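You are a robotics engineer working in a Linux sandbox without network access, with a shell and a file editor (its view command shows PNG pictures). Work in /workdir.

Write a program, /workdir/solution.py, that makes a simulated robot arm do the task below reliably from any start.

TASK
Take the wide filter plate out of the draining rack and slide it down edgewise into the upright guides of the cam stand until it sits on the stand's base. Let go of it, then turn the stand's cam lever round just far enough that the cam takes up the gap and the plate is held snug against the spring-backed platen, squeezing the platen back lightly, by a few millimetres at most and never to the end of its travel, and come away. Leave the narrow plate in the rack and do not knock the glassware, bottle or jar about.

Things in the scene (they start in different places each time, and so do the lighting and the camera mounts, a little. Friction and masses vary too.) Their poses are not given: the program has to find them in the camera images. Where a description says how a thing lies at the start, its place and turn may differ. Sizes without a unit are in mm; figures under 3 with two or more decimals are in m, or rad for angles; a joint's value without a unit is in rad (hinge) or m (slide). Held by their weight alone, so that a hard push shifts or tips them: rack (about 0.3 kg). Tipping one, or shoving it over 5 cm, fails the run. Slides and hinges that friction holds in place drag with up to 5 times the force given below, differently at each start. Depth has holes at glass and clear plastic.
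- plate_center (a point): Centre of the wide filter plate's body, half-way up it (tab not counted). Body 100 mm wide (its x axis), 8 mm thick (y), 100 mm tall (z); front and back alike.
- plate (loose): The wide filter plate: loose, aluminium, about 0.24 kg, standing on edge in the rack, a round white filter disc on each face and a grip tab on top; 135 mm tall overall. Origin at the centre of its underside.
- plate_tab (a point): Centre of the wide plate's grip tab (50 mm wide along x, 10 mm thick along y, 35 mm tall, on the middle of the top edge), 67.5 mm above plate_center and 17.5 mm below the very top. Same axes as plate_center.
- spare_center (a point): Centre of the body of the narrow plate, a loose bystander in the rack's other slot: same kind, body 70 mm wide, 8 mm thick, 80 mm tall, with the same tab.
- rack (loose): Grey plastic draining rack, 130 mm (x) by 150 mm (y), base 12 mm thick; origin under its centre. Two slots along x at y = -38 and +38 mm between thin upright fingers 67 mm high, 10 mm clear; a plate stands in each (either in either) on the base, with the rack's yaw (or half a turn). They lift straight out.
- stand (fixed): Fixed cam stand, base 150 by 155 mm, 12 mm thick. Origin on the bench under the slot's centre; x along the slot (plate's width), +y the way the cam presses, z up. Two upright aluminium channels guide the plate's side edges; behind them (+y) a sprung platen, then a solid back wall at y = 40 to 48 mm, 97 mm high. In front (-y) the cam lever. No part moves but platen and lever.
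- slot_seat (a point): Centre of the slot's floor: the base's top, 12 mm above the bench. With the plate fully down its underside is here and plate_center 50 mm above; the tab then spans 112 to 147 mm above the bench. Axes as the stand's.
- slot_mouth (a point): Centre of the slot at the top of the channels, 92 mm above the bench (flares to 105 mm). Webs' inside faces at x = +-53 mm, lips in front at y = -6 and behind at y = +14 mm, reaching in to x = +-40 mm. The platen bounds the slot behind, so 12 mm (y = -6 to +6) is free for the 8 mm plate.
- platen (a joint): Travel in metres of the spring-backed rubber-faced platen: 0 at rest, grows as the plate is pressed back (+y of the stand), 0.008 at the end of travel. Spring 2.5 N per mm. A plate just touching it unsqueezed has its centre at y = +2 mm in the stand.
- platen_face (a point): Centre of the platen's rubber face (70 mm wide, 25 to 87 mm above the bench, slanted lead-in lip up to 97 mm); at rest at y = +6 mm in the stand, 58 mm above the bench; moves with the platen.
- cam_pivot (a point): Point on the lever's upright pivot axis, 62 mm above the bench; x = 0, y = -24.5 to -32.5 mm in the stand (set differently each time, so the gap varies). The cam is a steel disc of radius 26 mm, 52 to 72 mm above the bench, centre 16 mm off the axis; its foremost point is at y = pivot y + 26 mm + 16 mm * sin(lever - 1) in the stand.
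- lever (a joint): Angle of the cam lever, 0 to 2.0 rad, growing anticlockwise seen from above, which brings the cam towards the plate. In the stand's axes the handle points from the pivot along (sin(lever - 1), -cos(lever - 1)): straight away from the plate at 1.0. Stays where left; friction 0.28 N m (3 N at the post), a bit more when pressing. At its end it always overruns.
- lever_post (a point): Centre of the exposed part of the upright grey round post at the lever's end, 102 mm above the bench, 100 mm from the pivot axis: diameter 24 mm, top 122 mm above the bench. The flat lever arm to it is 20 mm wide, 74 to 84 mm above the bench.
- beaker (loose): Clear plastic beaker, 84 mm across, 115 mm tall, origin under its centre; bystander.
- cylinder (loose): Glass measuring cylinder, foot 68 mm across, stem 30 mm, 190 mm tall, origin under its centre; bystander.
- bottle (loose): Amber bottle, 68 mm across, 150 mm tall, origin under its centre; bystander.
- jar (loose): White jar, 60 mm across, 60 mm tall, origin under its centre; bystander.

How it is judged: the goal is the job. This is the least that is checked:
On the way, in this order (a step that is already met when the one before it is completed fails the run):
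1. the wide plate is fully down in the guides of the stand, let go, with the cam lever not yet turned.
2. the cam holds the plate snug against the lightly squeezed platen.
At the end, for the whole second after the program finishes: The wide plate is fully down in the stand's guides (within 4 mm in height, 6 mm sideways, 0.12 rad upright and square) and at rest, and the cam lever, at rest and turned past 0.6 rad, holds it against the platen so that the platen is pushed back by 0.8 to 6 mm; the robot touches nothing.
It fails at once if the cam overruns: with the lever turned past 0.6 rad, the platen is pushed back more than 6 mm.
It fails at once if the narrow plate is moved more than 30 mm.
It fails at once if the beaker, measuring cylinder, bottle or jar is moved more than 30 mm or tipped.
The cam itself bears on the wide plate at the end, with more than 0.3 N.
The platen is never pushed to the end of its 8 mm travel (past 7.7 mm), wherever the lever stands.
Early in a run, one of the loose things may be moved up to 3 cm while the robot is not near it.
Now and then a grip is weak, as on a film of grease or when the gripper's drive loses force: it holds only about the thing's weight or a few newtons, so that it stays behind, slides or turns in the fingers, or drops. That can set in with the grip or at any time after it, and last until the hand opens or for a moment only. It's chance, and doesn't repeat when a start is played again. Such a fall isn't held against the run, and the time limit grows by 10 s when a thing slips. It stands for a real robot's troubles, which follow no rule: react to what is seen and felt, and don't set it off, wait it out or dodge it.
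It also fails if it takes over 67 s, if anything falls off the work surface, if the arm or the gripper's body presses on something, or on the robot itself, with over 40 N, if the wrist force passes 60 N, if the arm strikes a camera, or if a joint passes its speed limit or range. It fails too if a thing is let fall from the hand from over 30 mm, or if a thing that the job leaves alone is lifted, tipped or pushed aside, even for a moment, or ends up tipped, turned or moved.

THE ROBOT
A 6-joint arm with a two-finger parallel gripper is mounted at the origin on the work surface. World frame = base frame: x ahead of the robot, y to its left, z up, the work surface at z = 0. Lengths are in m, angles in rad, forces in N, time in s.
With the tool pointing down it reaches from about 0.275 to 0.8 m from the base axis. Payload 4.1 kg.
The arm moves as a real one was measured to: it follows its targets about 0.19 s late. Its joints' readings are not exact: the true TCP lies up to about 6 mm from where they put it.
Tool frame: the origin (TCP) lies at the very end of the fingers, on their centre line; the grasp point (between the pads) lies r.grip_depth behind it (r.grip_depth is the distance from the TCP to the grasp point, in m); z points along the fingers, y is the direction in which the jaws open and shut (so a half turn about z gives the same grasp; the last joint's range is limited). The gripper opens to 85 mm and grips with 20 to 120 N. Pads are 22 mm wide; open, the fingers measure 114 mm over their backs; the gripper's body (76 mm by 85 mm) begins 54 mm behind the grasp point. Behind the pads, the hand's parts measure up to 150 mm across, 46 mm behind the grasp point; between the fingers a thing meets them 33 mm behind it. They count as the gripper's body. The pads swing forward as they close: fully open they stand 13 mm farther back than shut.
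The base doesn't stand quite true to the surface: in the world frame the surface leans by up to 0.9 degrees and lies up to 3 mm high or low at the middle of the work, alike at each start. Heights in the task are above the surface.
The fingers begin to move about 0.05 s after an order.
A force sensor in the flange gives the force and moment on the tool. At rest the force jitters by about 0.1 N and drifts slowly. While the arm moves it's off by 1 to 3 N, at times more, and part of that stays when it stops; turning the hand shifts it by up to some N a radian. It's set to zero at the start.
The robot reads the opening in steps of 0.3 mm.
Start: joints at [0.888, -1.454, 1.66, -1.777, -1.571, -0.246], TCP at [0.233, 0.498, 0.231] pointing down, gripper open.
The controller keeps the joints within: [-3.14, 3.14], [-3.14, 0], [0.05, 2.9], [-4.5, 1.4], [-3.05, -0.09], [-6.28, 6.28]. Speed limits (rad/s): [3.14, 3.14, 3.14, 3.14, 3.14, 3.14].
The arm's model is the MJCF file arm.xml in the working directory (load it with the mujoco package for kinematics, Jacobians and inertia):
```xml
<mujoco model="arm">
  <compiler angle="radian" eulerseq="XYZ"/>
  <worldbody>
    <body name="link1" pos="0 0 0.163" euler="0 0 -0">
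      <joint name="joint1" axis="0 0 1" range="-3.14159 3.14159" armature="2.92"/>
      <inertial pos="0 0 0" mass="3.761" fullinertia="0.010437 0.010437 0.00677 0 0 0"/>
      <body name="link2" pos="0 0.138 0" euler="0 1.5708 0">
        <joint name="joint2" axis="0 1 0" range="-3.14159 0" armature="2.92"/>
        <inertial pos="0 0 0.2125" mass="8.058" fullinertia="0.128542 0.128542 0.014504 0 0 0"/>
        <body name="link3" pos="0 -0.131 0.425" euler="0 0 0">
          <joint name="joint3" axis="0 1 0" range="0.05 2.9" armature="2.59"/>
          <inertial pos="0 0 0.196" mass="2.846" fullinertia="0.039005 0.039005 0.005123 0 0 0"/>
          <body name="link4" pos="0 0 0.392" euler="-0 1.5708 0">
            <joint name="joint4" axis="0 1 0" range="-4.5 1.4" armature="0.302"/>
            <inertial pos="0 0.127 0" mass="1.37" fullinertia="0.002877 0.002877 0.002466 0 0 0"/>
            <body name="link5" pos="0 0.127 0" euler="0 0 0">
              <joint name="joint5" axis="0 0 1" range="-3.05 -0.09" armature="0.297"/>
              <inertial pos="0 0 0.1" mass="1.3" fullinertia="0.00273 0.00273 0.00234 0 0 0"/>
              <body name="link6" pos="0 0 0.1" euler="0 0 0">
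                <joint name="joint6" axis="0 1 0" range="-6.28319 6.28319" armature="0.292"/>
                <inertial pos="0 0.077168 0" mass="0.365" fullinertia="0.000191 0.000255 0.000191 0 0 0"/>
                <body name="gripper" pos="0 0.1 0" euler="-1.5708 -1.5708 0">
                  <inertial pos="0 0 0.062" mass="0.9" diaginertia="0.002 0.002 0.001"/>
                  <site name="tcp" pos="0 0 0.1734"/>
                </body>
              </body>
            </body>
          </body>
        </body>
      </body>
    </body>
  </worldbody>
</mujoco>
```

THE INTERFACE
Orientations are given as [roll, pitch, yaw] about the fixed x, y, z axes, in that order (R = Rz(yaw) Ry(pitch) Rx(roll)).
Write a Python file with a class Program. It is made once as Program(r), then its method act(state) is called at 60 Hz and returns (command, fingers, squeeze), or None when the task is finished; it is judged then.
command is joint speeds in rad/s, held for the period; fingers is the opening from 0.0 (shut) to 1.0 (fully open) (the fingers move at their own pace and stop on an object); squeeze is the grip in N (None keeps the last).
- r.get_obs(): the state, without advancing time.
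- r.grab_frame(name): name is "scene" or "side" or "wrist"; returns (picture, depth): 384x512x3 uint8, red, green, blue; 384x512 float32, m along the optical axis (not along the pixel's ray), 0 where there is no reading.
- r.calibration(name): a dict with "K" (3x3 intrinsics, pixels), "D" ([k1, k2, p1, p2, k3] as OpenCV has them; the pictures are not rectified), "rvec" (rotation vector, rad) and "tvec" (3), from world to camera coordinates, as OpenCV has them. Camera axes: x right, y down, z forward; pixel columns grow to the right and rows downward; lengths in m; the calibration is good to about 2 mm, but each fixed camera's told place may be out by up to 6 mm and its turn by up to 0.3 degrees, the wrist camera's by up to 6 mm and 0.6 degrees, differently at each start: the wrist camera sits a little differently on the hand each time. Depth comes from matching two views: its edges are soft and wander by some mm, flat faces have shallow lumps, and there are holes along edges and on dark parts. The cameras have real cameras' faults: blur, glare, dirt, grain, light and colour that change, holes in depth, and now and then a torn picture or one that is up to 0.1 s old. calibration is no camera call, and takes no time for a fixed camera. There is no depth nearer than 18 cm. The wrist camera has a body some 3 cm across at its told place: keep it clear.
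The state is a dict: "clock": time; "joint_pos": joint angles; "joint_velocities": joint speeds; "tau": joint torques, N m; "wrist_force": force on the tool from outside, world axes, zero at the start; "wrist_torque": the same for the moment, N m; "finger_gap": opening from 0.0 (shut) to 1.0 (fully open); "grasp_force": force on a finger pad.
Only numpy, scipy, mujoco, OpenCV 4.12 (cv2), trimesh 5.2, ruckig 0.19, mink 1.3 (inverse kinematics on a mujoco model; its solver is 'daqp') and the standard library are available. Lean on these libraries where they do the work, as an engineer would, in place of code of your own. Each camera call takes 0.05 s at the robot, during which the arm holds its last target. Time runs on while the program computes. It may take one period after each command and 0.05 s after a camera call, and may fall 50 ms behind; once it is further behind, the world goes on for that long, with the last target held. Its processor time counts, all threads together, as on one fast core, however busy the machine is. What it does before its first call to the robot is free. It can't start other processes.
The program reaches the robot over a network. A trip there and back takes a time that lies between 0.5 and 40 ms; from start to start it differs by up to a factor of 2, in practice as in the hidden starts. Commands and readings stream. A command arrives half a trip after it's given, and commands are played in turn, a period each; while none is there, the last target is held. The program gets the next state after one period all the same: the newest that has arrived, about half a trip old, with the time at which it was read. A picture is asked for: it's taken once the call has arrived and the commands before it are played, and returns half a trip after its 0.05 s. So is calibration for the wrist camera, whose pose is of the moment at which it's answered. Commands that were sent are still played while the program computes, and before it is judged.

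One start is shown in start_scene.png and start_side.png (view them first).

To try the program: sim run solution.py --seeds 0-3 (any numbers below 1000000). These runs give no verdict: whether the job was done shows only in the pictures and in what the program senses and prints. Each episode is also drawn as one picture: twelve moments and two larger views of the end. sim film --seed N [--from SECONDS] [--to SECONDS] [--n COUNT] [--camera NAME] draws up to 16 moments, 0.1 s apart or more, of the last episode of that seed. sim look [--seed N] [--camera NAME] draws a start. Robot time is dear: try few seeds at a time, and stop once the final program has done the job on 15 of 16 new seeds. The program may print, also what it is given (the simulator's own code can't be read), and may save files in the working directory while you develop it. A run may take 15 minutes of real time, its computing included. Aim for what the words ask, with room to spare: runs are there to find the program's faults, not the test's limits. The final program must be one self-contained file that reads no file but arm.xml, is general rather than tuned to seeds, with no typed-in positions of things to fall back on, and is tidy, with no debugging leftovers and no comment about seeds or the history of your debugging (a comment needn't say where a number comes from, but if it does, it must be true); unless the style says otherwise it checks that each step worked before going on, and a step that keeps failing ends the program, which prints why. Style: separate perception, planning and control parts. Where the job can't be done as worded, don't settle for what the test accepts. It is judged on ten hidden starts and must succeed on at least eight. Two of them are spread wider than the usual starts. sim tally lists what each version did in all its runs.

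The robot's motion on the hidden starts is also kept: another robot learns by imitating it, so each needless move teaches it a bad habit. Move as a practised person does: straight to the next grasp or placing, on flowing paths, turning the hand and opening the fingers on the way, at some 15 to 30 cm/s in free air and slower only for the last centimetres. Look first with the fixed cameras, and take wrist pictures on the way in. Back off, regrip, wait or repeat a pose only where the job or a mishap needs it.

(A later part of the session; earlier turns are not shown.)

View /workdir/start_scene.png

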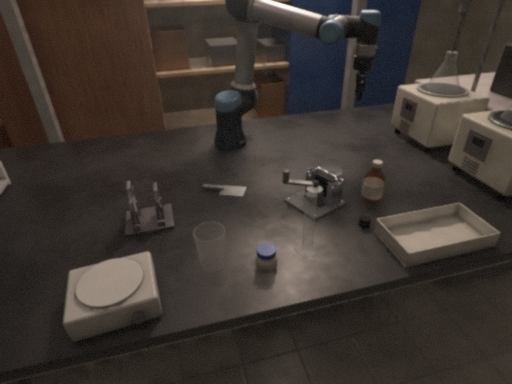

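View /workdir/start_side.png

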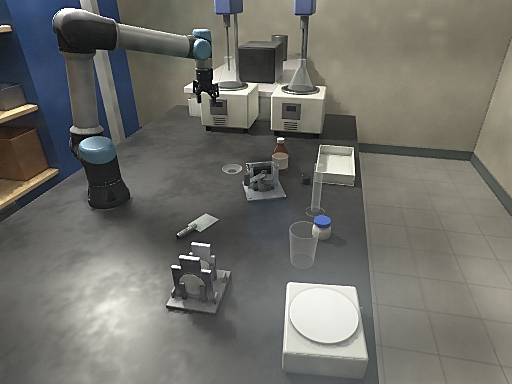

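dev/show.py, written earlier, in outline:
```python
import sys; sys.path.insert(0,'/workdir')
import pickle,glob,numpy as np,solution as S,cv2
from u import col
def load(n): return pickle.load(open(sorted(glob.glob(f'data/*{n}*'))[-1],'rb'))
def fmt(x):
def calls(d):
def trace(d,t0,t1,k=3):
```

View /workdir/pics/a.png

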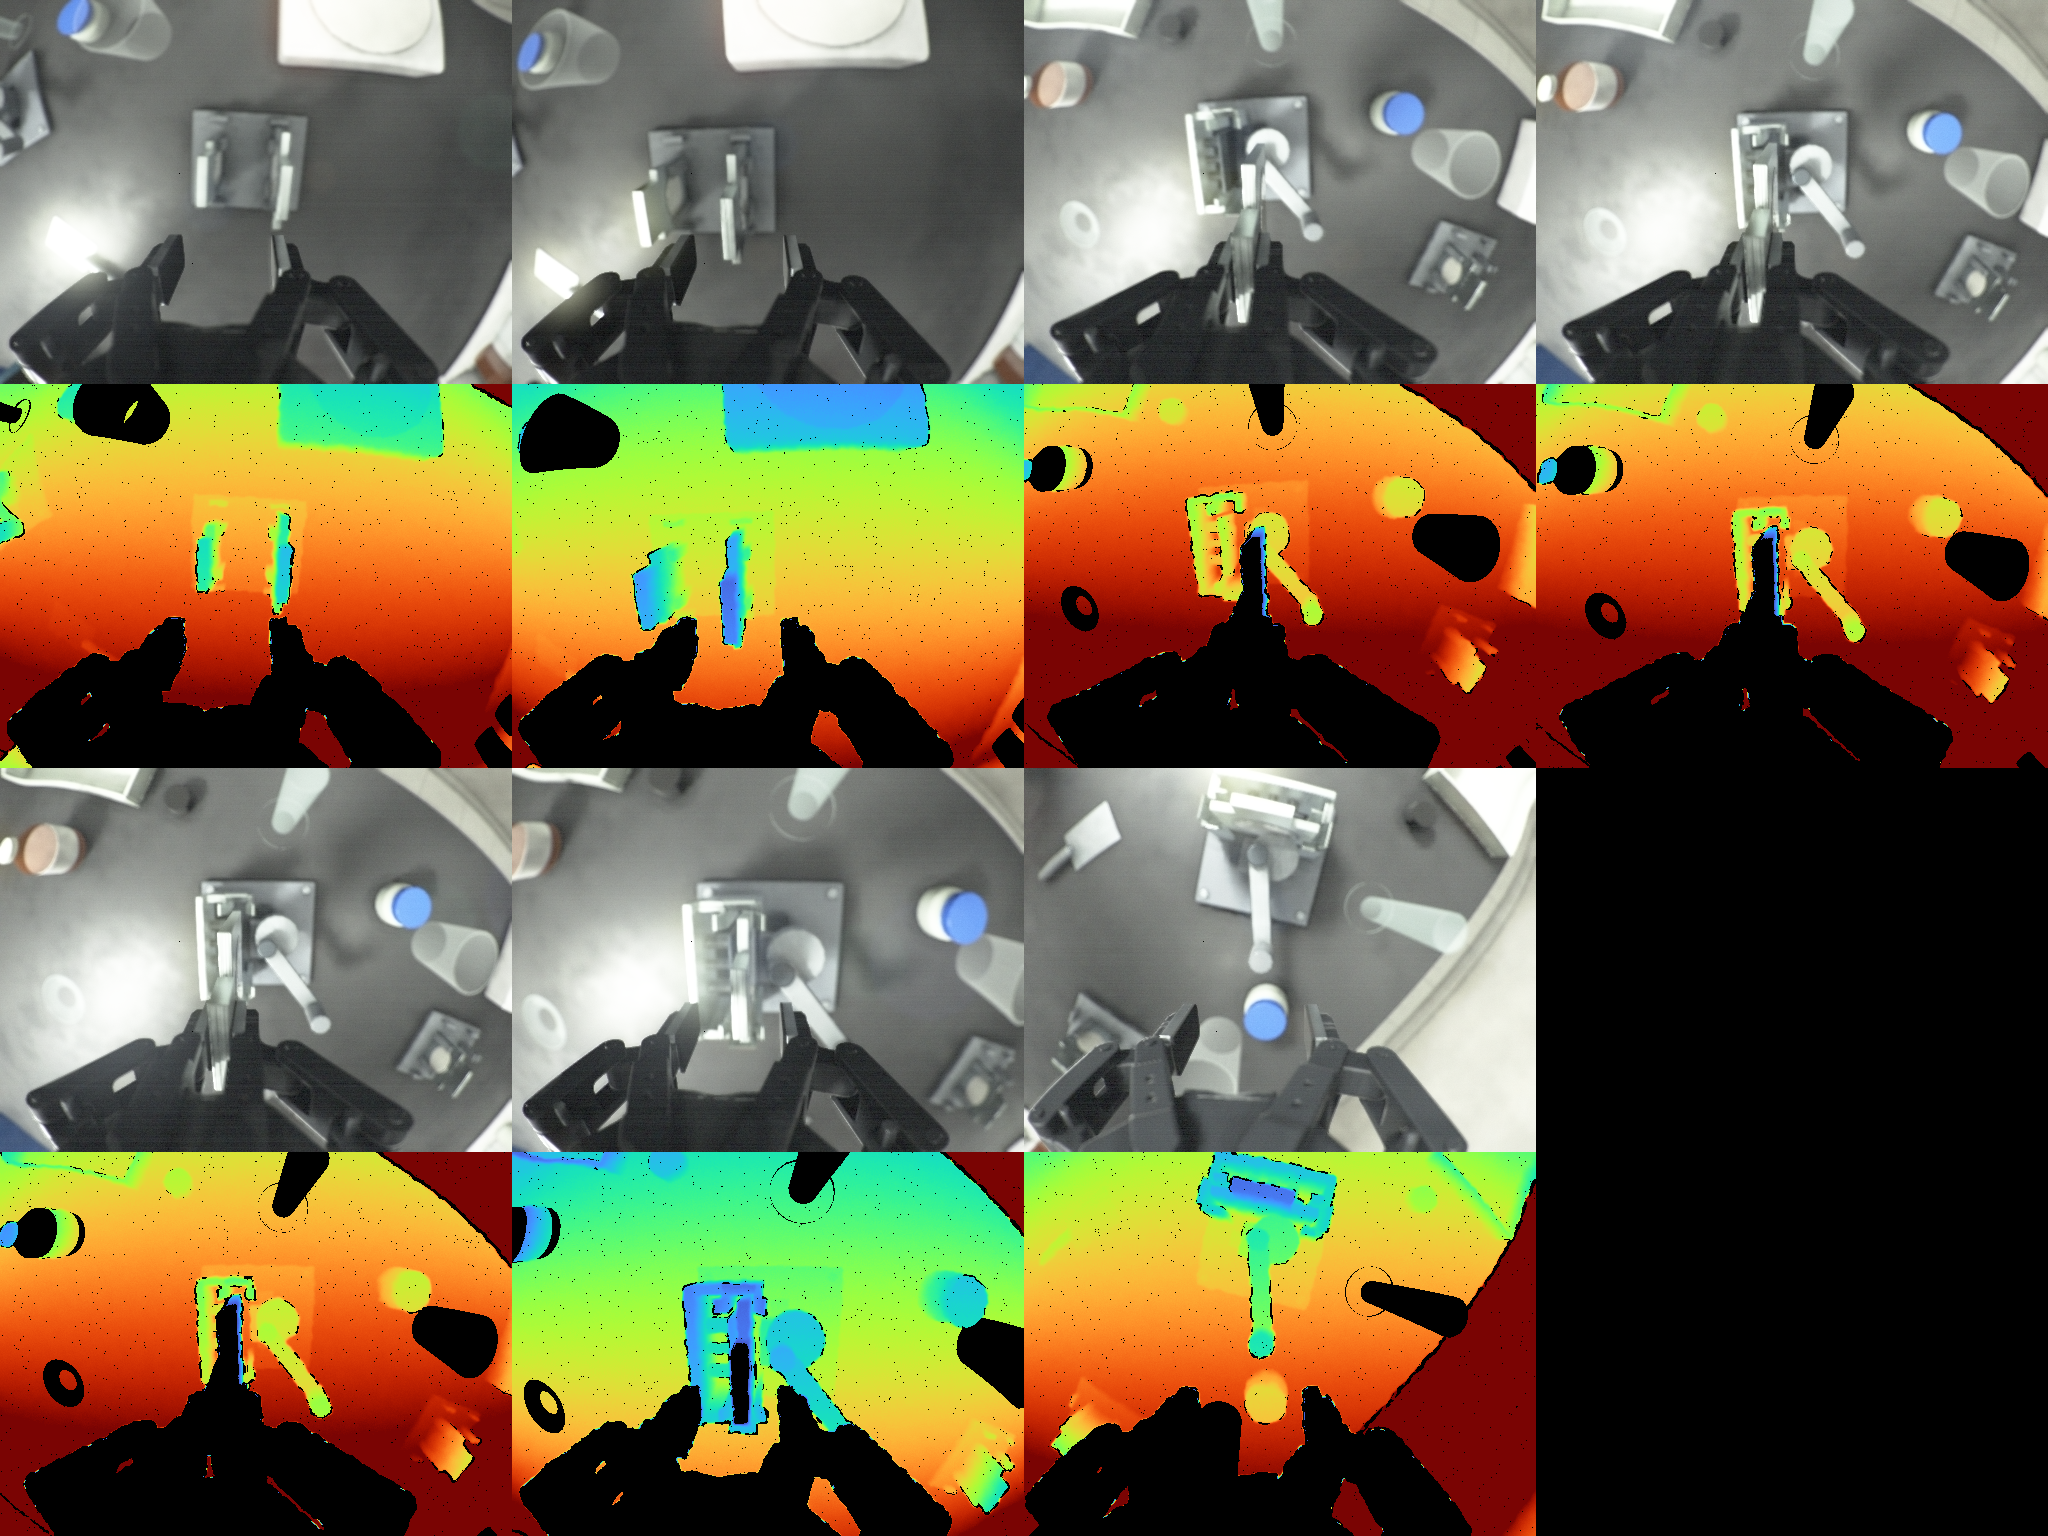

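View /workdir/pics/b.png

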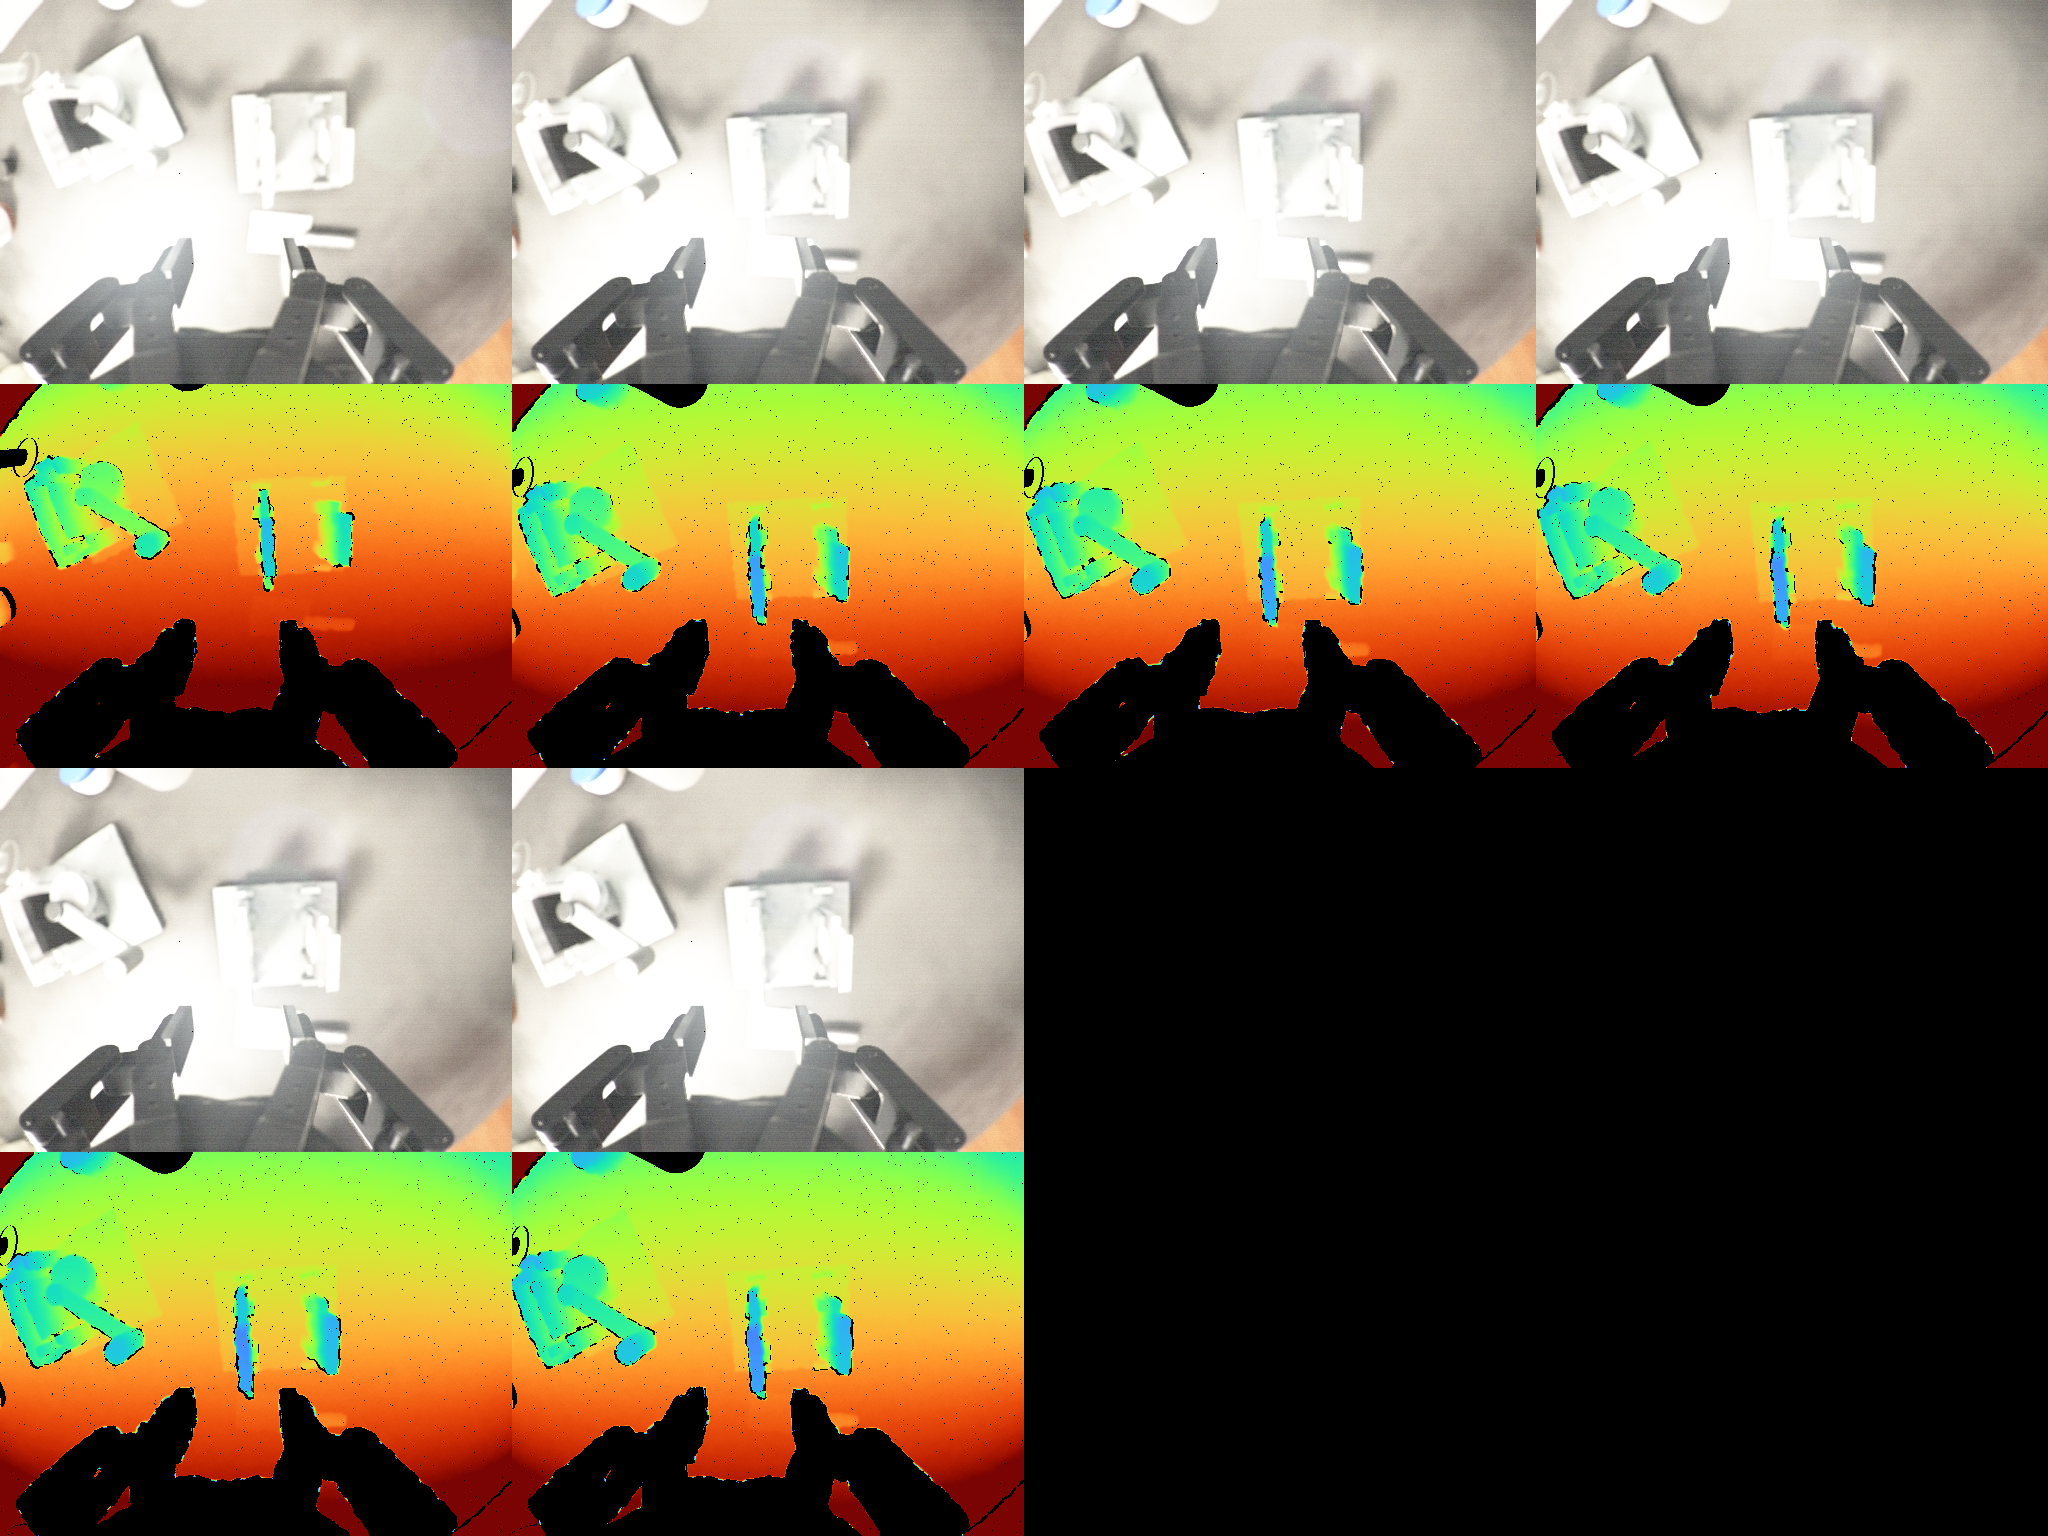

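```bash
cd /workdir; cat > dev/t2.py <<'E'
from show import *
np.set_printoptions(precision=2,suppress=True,linewidth=220)
last={}
ee=S.exposed_edges
def spy(view,o,p,n,r): last.update(v=view,o=o,p=p,n=n);return ee(view,o,p,n,r)
S.SOLID_STAGES[-1]=(spy,2)
E=S.Perception(None);rows=[]
for nm in('8230','8229'):
    d=load(nm);L=S.Lens(d['cal']['wrist'])
    for t,n,a,k,o,c in d['calls']:
        if n.startswith('find') and o:
            v=S.View(L,*d['frames'][a[0][1]][1],a[0][2]).level()
            r=E.find_rack(v,a[1]) if n=='find_rack' else E.find_stand(v,S.Stand(*a[1]),**k)
            o,p,nn=last['o'],last['p'],last['n'];offs=np.arange(-6,9)
            rise=v.rise(o,S.along(p,nn,offs))*1e3
            sil=((o[:,0]-v.camera[:3,3])*np.cross(o[:,1],o[:,2])).sum(1)/np.linalg.norm(o[:,0]-v.camera[:3,3],axis=1)
            rows.append(np.c_[o[:,0,2]*1e3,sil,rise])
R=np.vstack(rows);R=R[(abs(R[:,5])<8)&(R[:,12]<-3)]
print(offs)
for z in np.unique(R[:,0].round()):
  for lo,hi in[(-1,-.15),(-.15,0),(0,1)]:
    m=(R[:,0].round()==z)&(R[:,1]>lo)&(R[:,1]<=hi)
    if m.sum()>30: print(z,lo,m.sum(),np.nanmedian(R[m,2:],0).round(0),'holes',np.isnan(R[m,2:]).mean(0)[3:10].round(1))
E
python dev/t2.py; python dev/show.py 8229
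```

```text
[-6 -5 -4 -3 -2 -1  0  1  2  3  4  5  6  7  8]
12.0 -0.15 456 [  0.   0.   0.  -0.  -1.  -3.  -6. -10. -12. -12. -12. -12. -12. -12. -12.] holes [0. 0. 0. 0. 0. 0. 0.]
12.0 0 1077 [  0.   0.   0.  -0.  -1.  -3.  -8. -11. -12. -12. -12. -12. -12. -12. -12.] holes [0. 0. 0. 0. 0. 0. 0.]
72.0 -0.15 174 [  0.  -0.   0.  -0.  -1.  -3. -11. -25. -42. -53. -56. -59. -59. -59. -60.] holes [0.  0.  0.  0.1 0.1 0.1 0. ]
72.0 0 232 [  0.   0.   0.  -0.  -2.  -8. -23. -47. -56. -59. -60. -60. -60. -60. -60.] holes [0.  0.  0.1 0.2 0.2 0.  0. ]
84.0 -1 56 [  0.   0.   0.   0.  -0.  -1.  -6. -21. -54. -67. -71. -72. -72. -72. -72.] holes [0.  0.  0.1 0.1 0.2 0.4 0. ]
84.0 -0.15 269 [  0.   0.  -0.  -0.  -0.  -2.  -6. -22. -61. -70. -72. -72. -72. -72. -72.] holes [0.  0.  0.1 0.2 0.4 0.2 0. ]
84.0 0 238 [  0.   0.  -0.  -1.  -3. -12. -47. -69. -74. -79. -80. -80. -80. -81. -80.] holes [0.  0.1 0.2 0.4 0.2 0.  0. ]
90.0 -1 45 [  0.   0.   0.   0.  -0.  -1.  -3.  -6. -11. -15. -17. -18. -18. -18. -18.] holes [0. 0. 0. 0. 0. 0. 0.]
90.0 -0.15 58 [ -0.  -0.   0.  -0.  -1.  -1.  -3. -10. -15. -18. -18. -18. -18. -18. -18.] holes [0. 0. 0. 0. 0. 0. 0.]
90.0 0 127 [  0.  -0.  -0.  -0.  -1.  -3. -10. -18. -19. -35. -43. -43. -44. -44. -44.] holes [0.  0.  0.1 0.1 0.1 0.  0. ]
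92.0 -1 65 [ -1.  -0.   0.   0.   0.  -1.  -2.  -5.  -9. -16. -21. -25. -25. -26. -28.] holes [0.  0.  0.  0.1 0.1 0.1 0.1]
92.0 0 58 [  0.   0.   0.  -0.  -3. -12. -34. -69. -81. -87. -90. -91. -91. -91. -91.] holes [0.  0.  0.2 0.3 0.2 0.1 0. ]
97.0 -1 462 [-10.  -2.  -1.  -0.  -0.  -1.  -1.  -3.  -6. -10. -14. -17. -21. -24. -28.] holes [0. 0. 0. 0. 0. 0. 0.]
97.0 0 445 [ -0.  -0.  -0.  -1.  -6. -20. -73. -92. -96. -97. -97. -97. -97. -97. -97.] holes [0.  0.1 0.4 0.5 0.1 0.  0. ]
112.0 -0.15 143 [ -0.  -0.  -0.  -0.  -1.  -2.  -7. -17. -30. -41. -53. -65. -74. -79. -82.] holes [0.  0.  0.  0.1 0.1 0.1 0. ]
112.0 0 131 [  -0.   -0.    0.   -0.   -2.   -7.  -24.  -80.  -97. -100. -100. -100. -100. -101. -100.] holes [0.  0.  0.2 0.6 0.3 0.1 0.1]
122.0 -1 81 [  0.   0.   0.  -0.  -0.  -1.  -3.  -5.  -7. -14. -21. -24. -28. -36. -38.] holes [0.  0.  0.  0.  0.1 0.1 0.1]
122.0 -0.15 32 [  -0.    0.   -0.   -1.   -2.   -6.  -27.  -90. -114. -121. -121. -122. -122. -121. -122.] holes [0.  0.1 0.2 0.3 0.3 0.2 0.1]
122.0 0 127 [   0.    0.   -0.   -1.   -5.  -22.  -88. -116. -121. -122. -122. -122. -122. -122. -122.] holes [0.  0.1 0.4 0.6 0.1 0.  0. ]
127.0 -1 207 [ -0.   0.  -0.  -0.  -0.  -1.  -2.  -4.  -7. -11. -14. -17. -21. -24. -27.] holes [0. 0. 0. 0. 0. 0. 0.]
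127.0 0 223 [  -0.   -0.   -0.   -0.   -3.  -11.  -52. -103. -119. -126. -127. -127. -127. -127. -127.] holes [0.  0.  0.3 0.6 0.4 0.1 0. ]
147.0 -0.15 186 [  -0.   -0.   -0.   -0.   -0.   -1.   -5.  -14.  -28.  -45.  -62.  -76.  -84.  -97. -106.] holes [0.  0.  0.  0.  0.1 0.1 0. ]
147.0 0 209 [   0.   -0.   -0.   -1.   -3.  -13.  -46. -128. -135. -135. -135. -136. -136. -136. -136.] holes [0.  0.1 0.4 0.6 0.3 0.1 0. ]
0.00 calibrate_wrist  True cpu 0.086
0.00 survey  ([ 550.  -315.     0.  -261.8    0.     0. ], [ 510.    15.     0.  -130.9    0.     0. ]) cpu 0.402
3.78 find_rack drift 20.0 ([ 552.7 -324.2    8.3 -287.1   -8.6  -15.3], [ 563.2 -287.7   19.7 -291.6   -8.7  -15.3]) cpu 0.040
4.55 find_rack drift 1.0 ([ 551.6 -323.8    7.9 -284.6   -8.2  -15.8], [ 562.  -287.4   19.3 -285.2   -8.2  -15.8]) cpu 0.044
5.87 tallest_between  120.0 cpu 0.007
7.95 find_stand drift 22.8 ([511.5   9.8   5.2 -79.2  -7.8 -14. ], -26.3, 154.7) cpu 0.028
8.47 find_stand drift 1.5 ([512.5  10.4   5.7 -81.8  -8.4 -13.5], -26.5, 160.7) cpu 0.032
12.17 find_stand drift 2.7 ([511.1  10.3  12.7 -81.4  -8.6 -13.5], -26.4, 151.3) cpu 0.020
17.33 find_stand drift 0.1 ([509.5  13.4   7.1 -81.6 -11.7  -8.1], -26.4, 1118.3) cpu 0.032
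```

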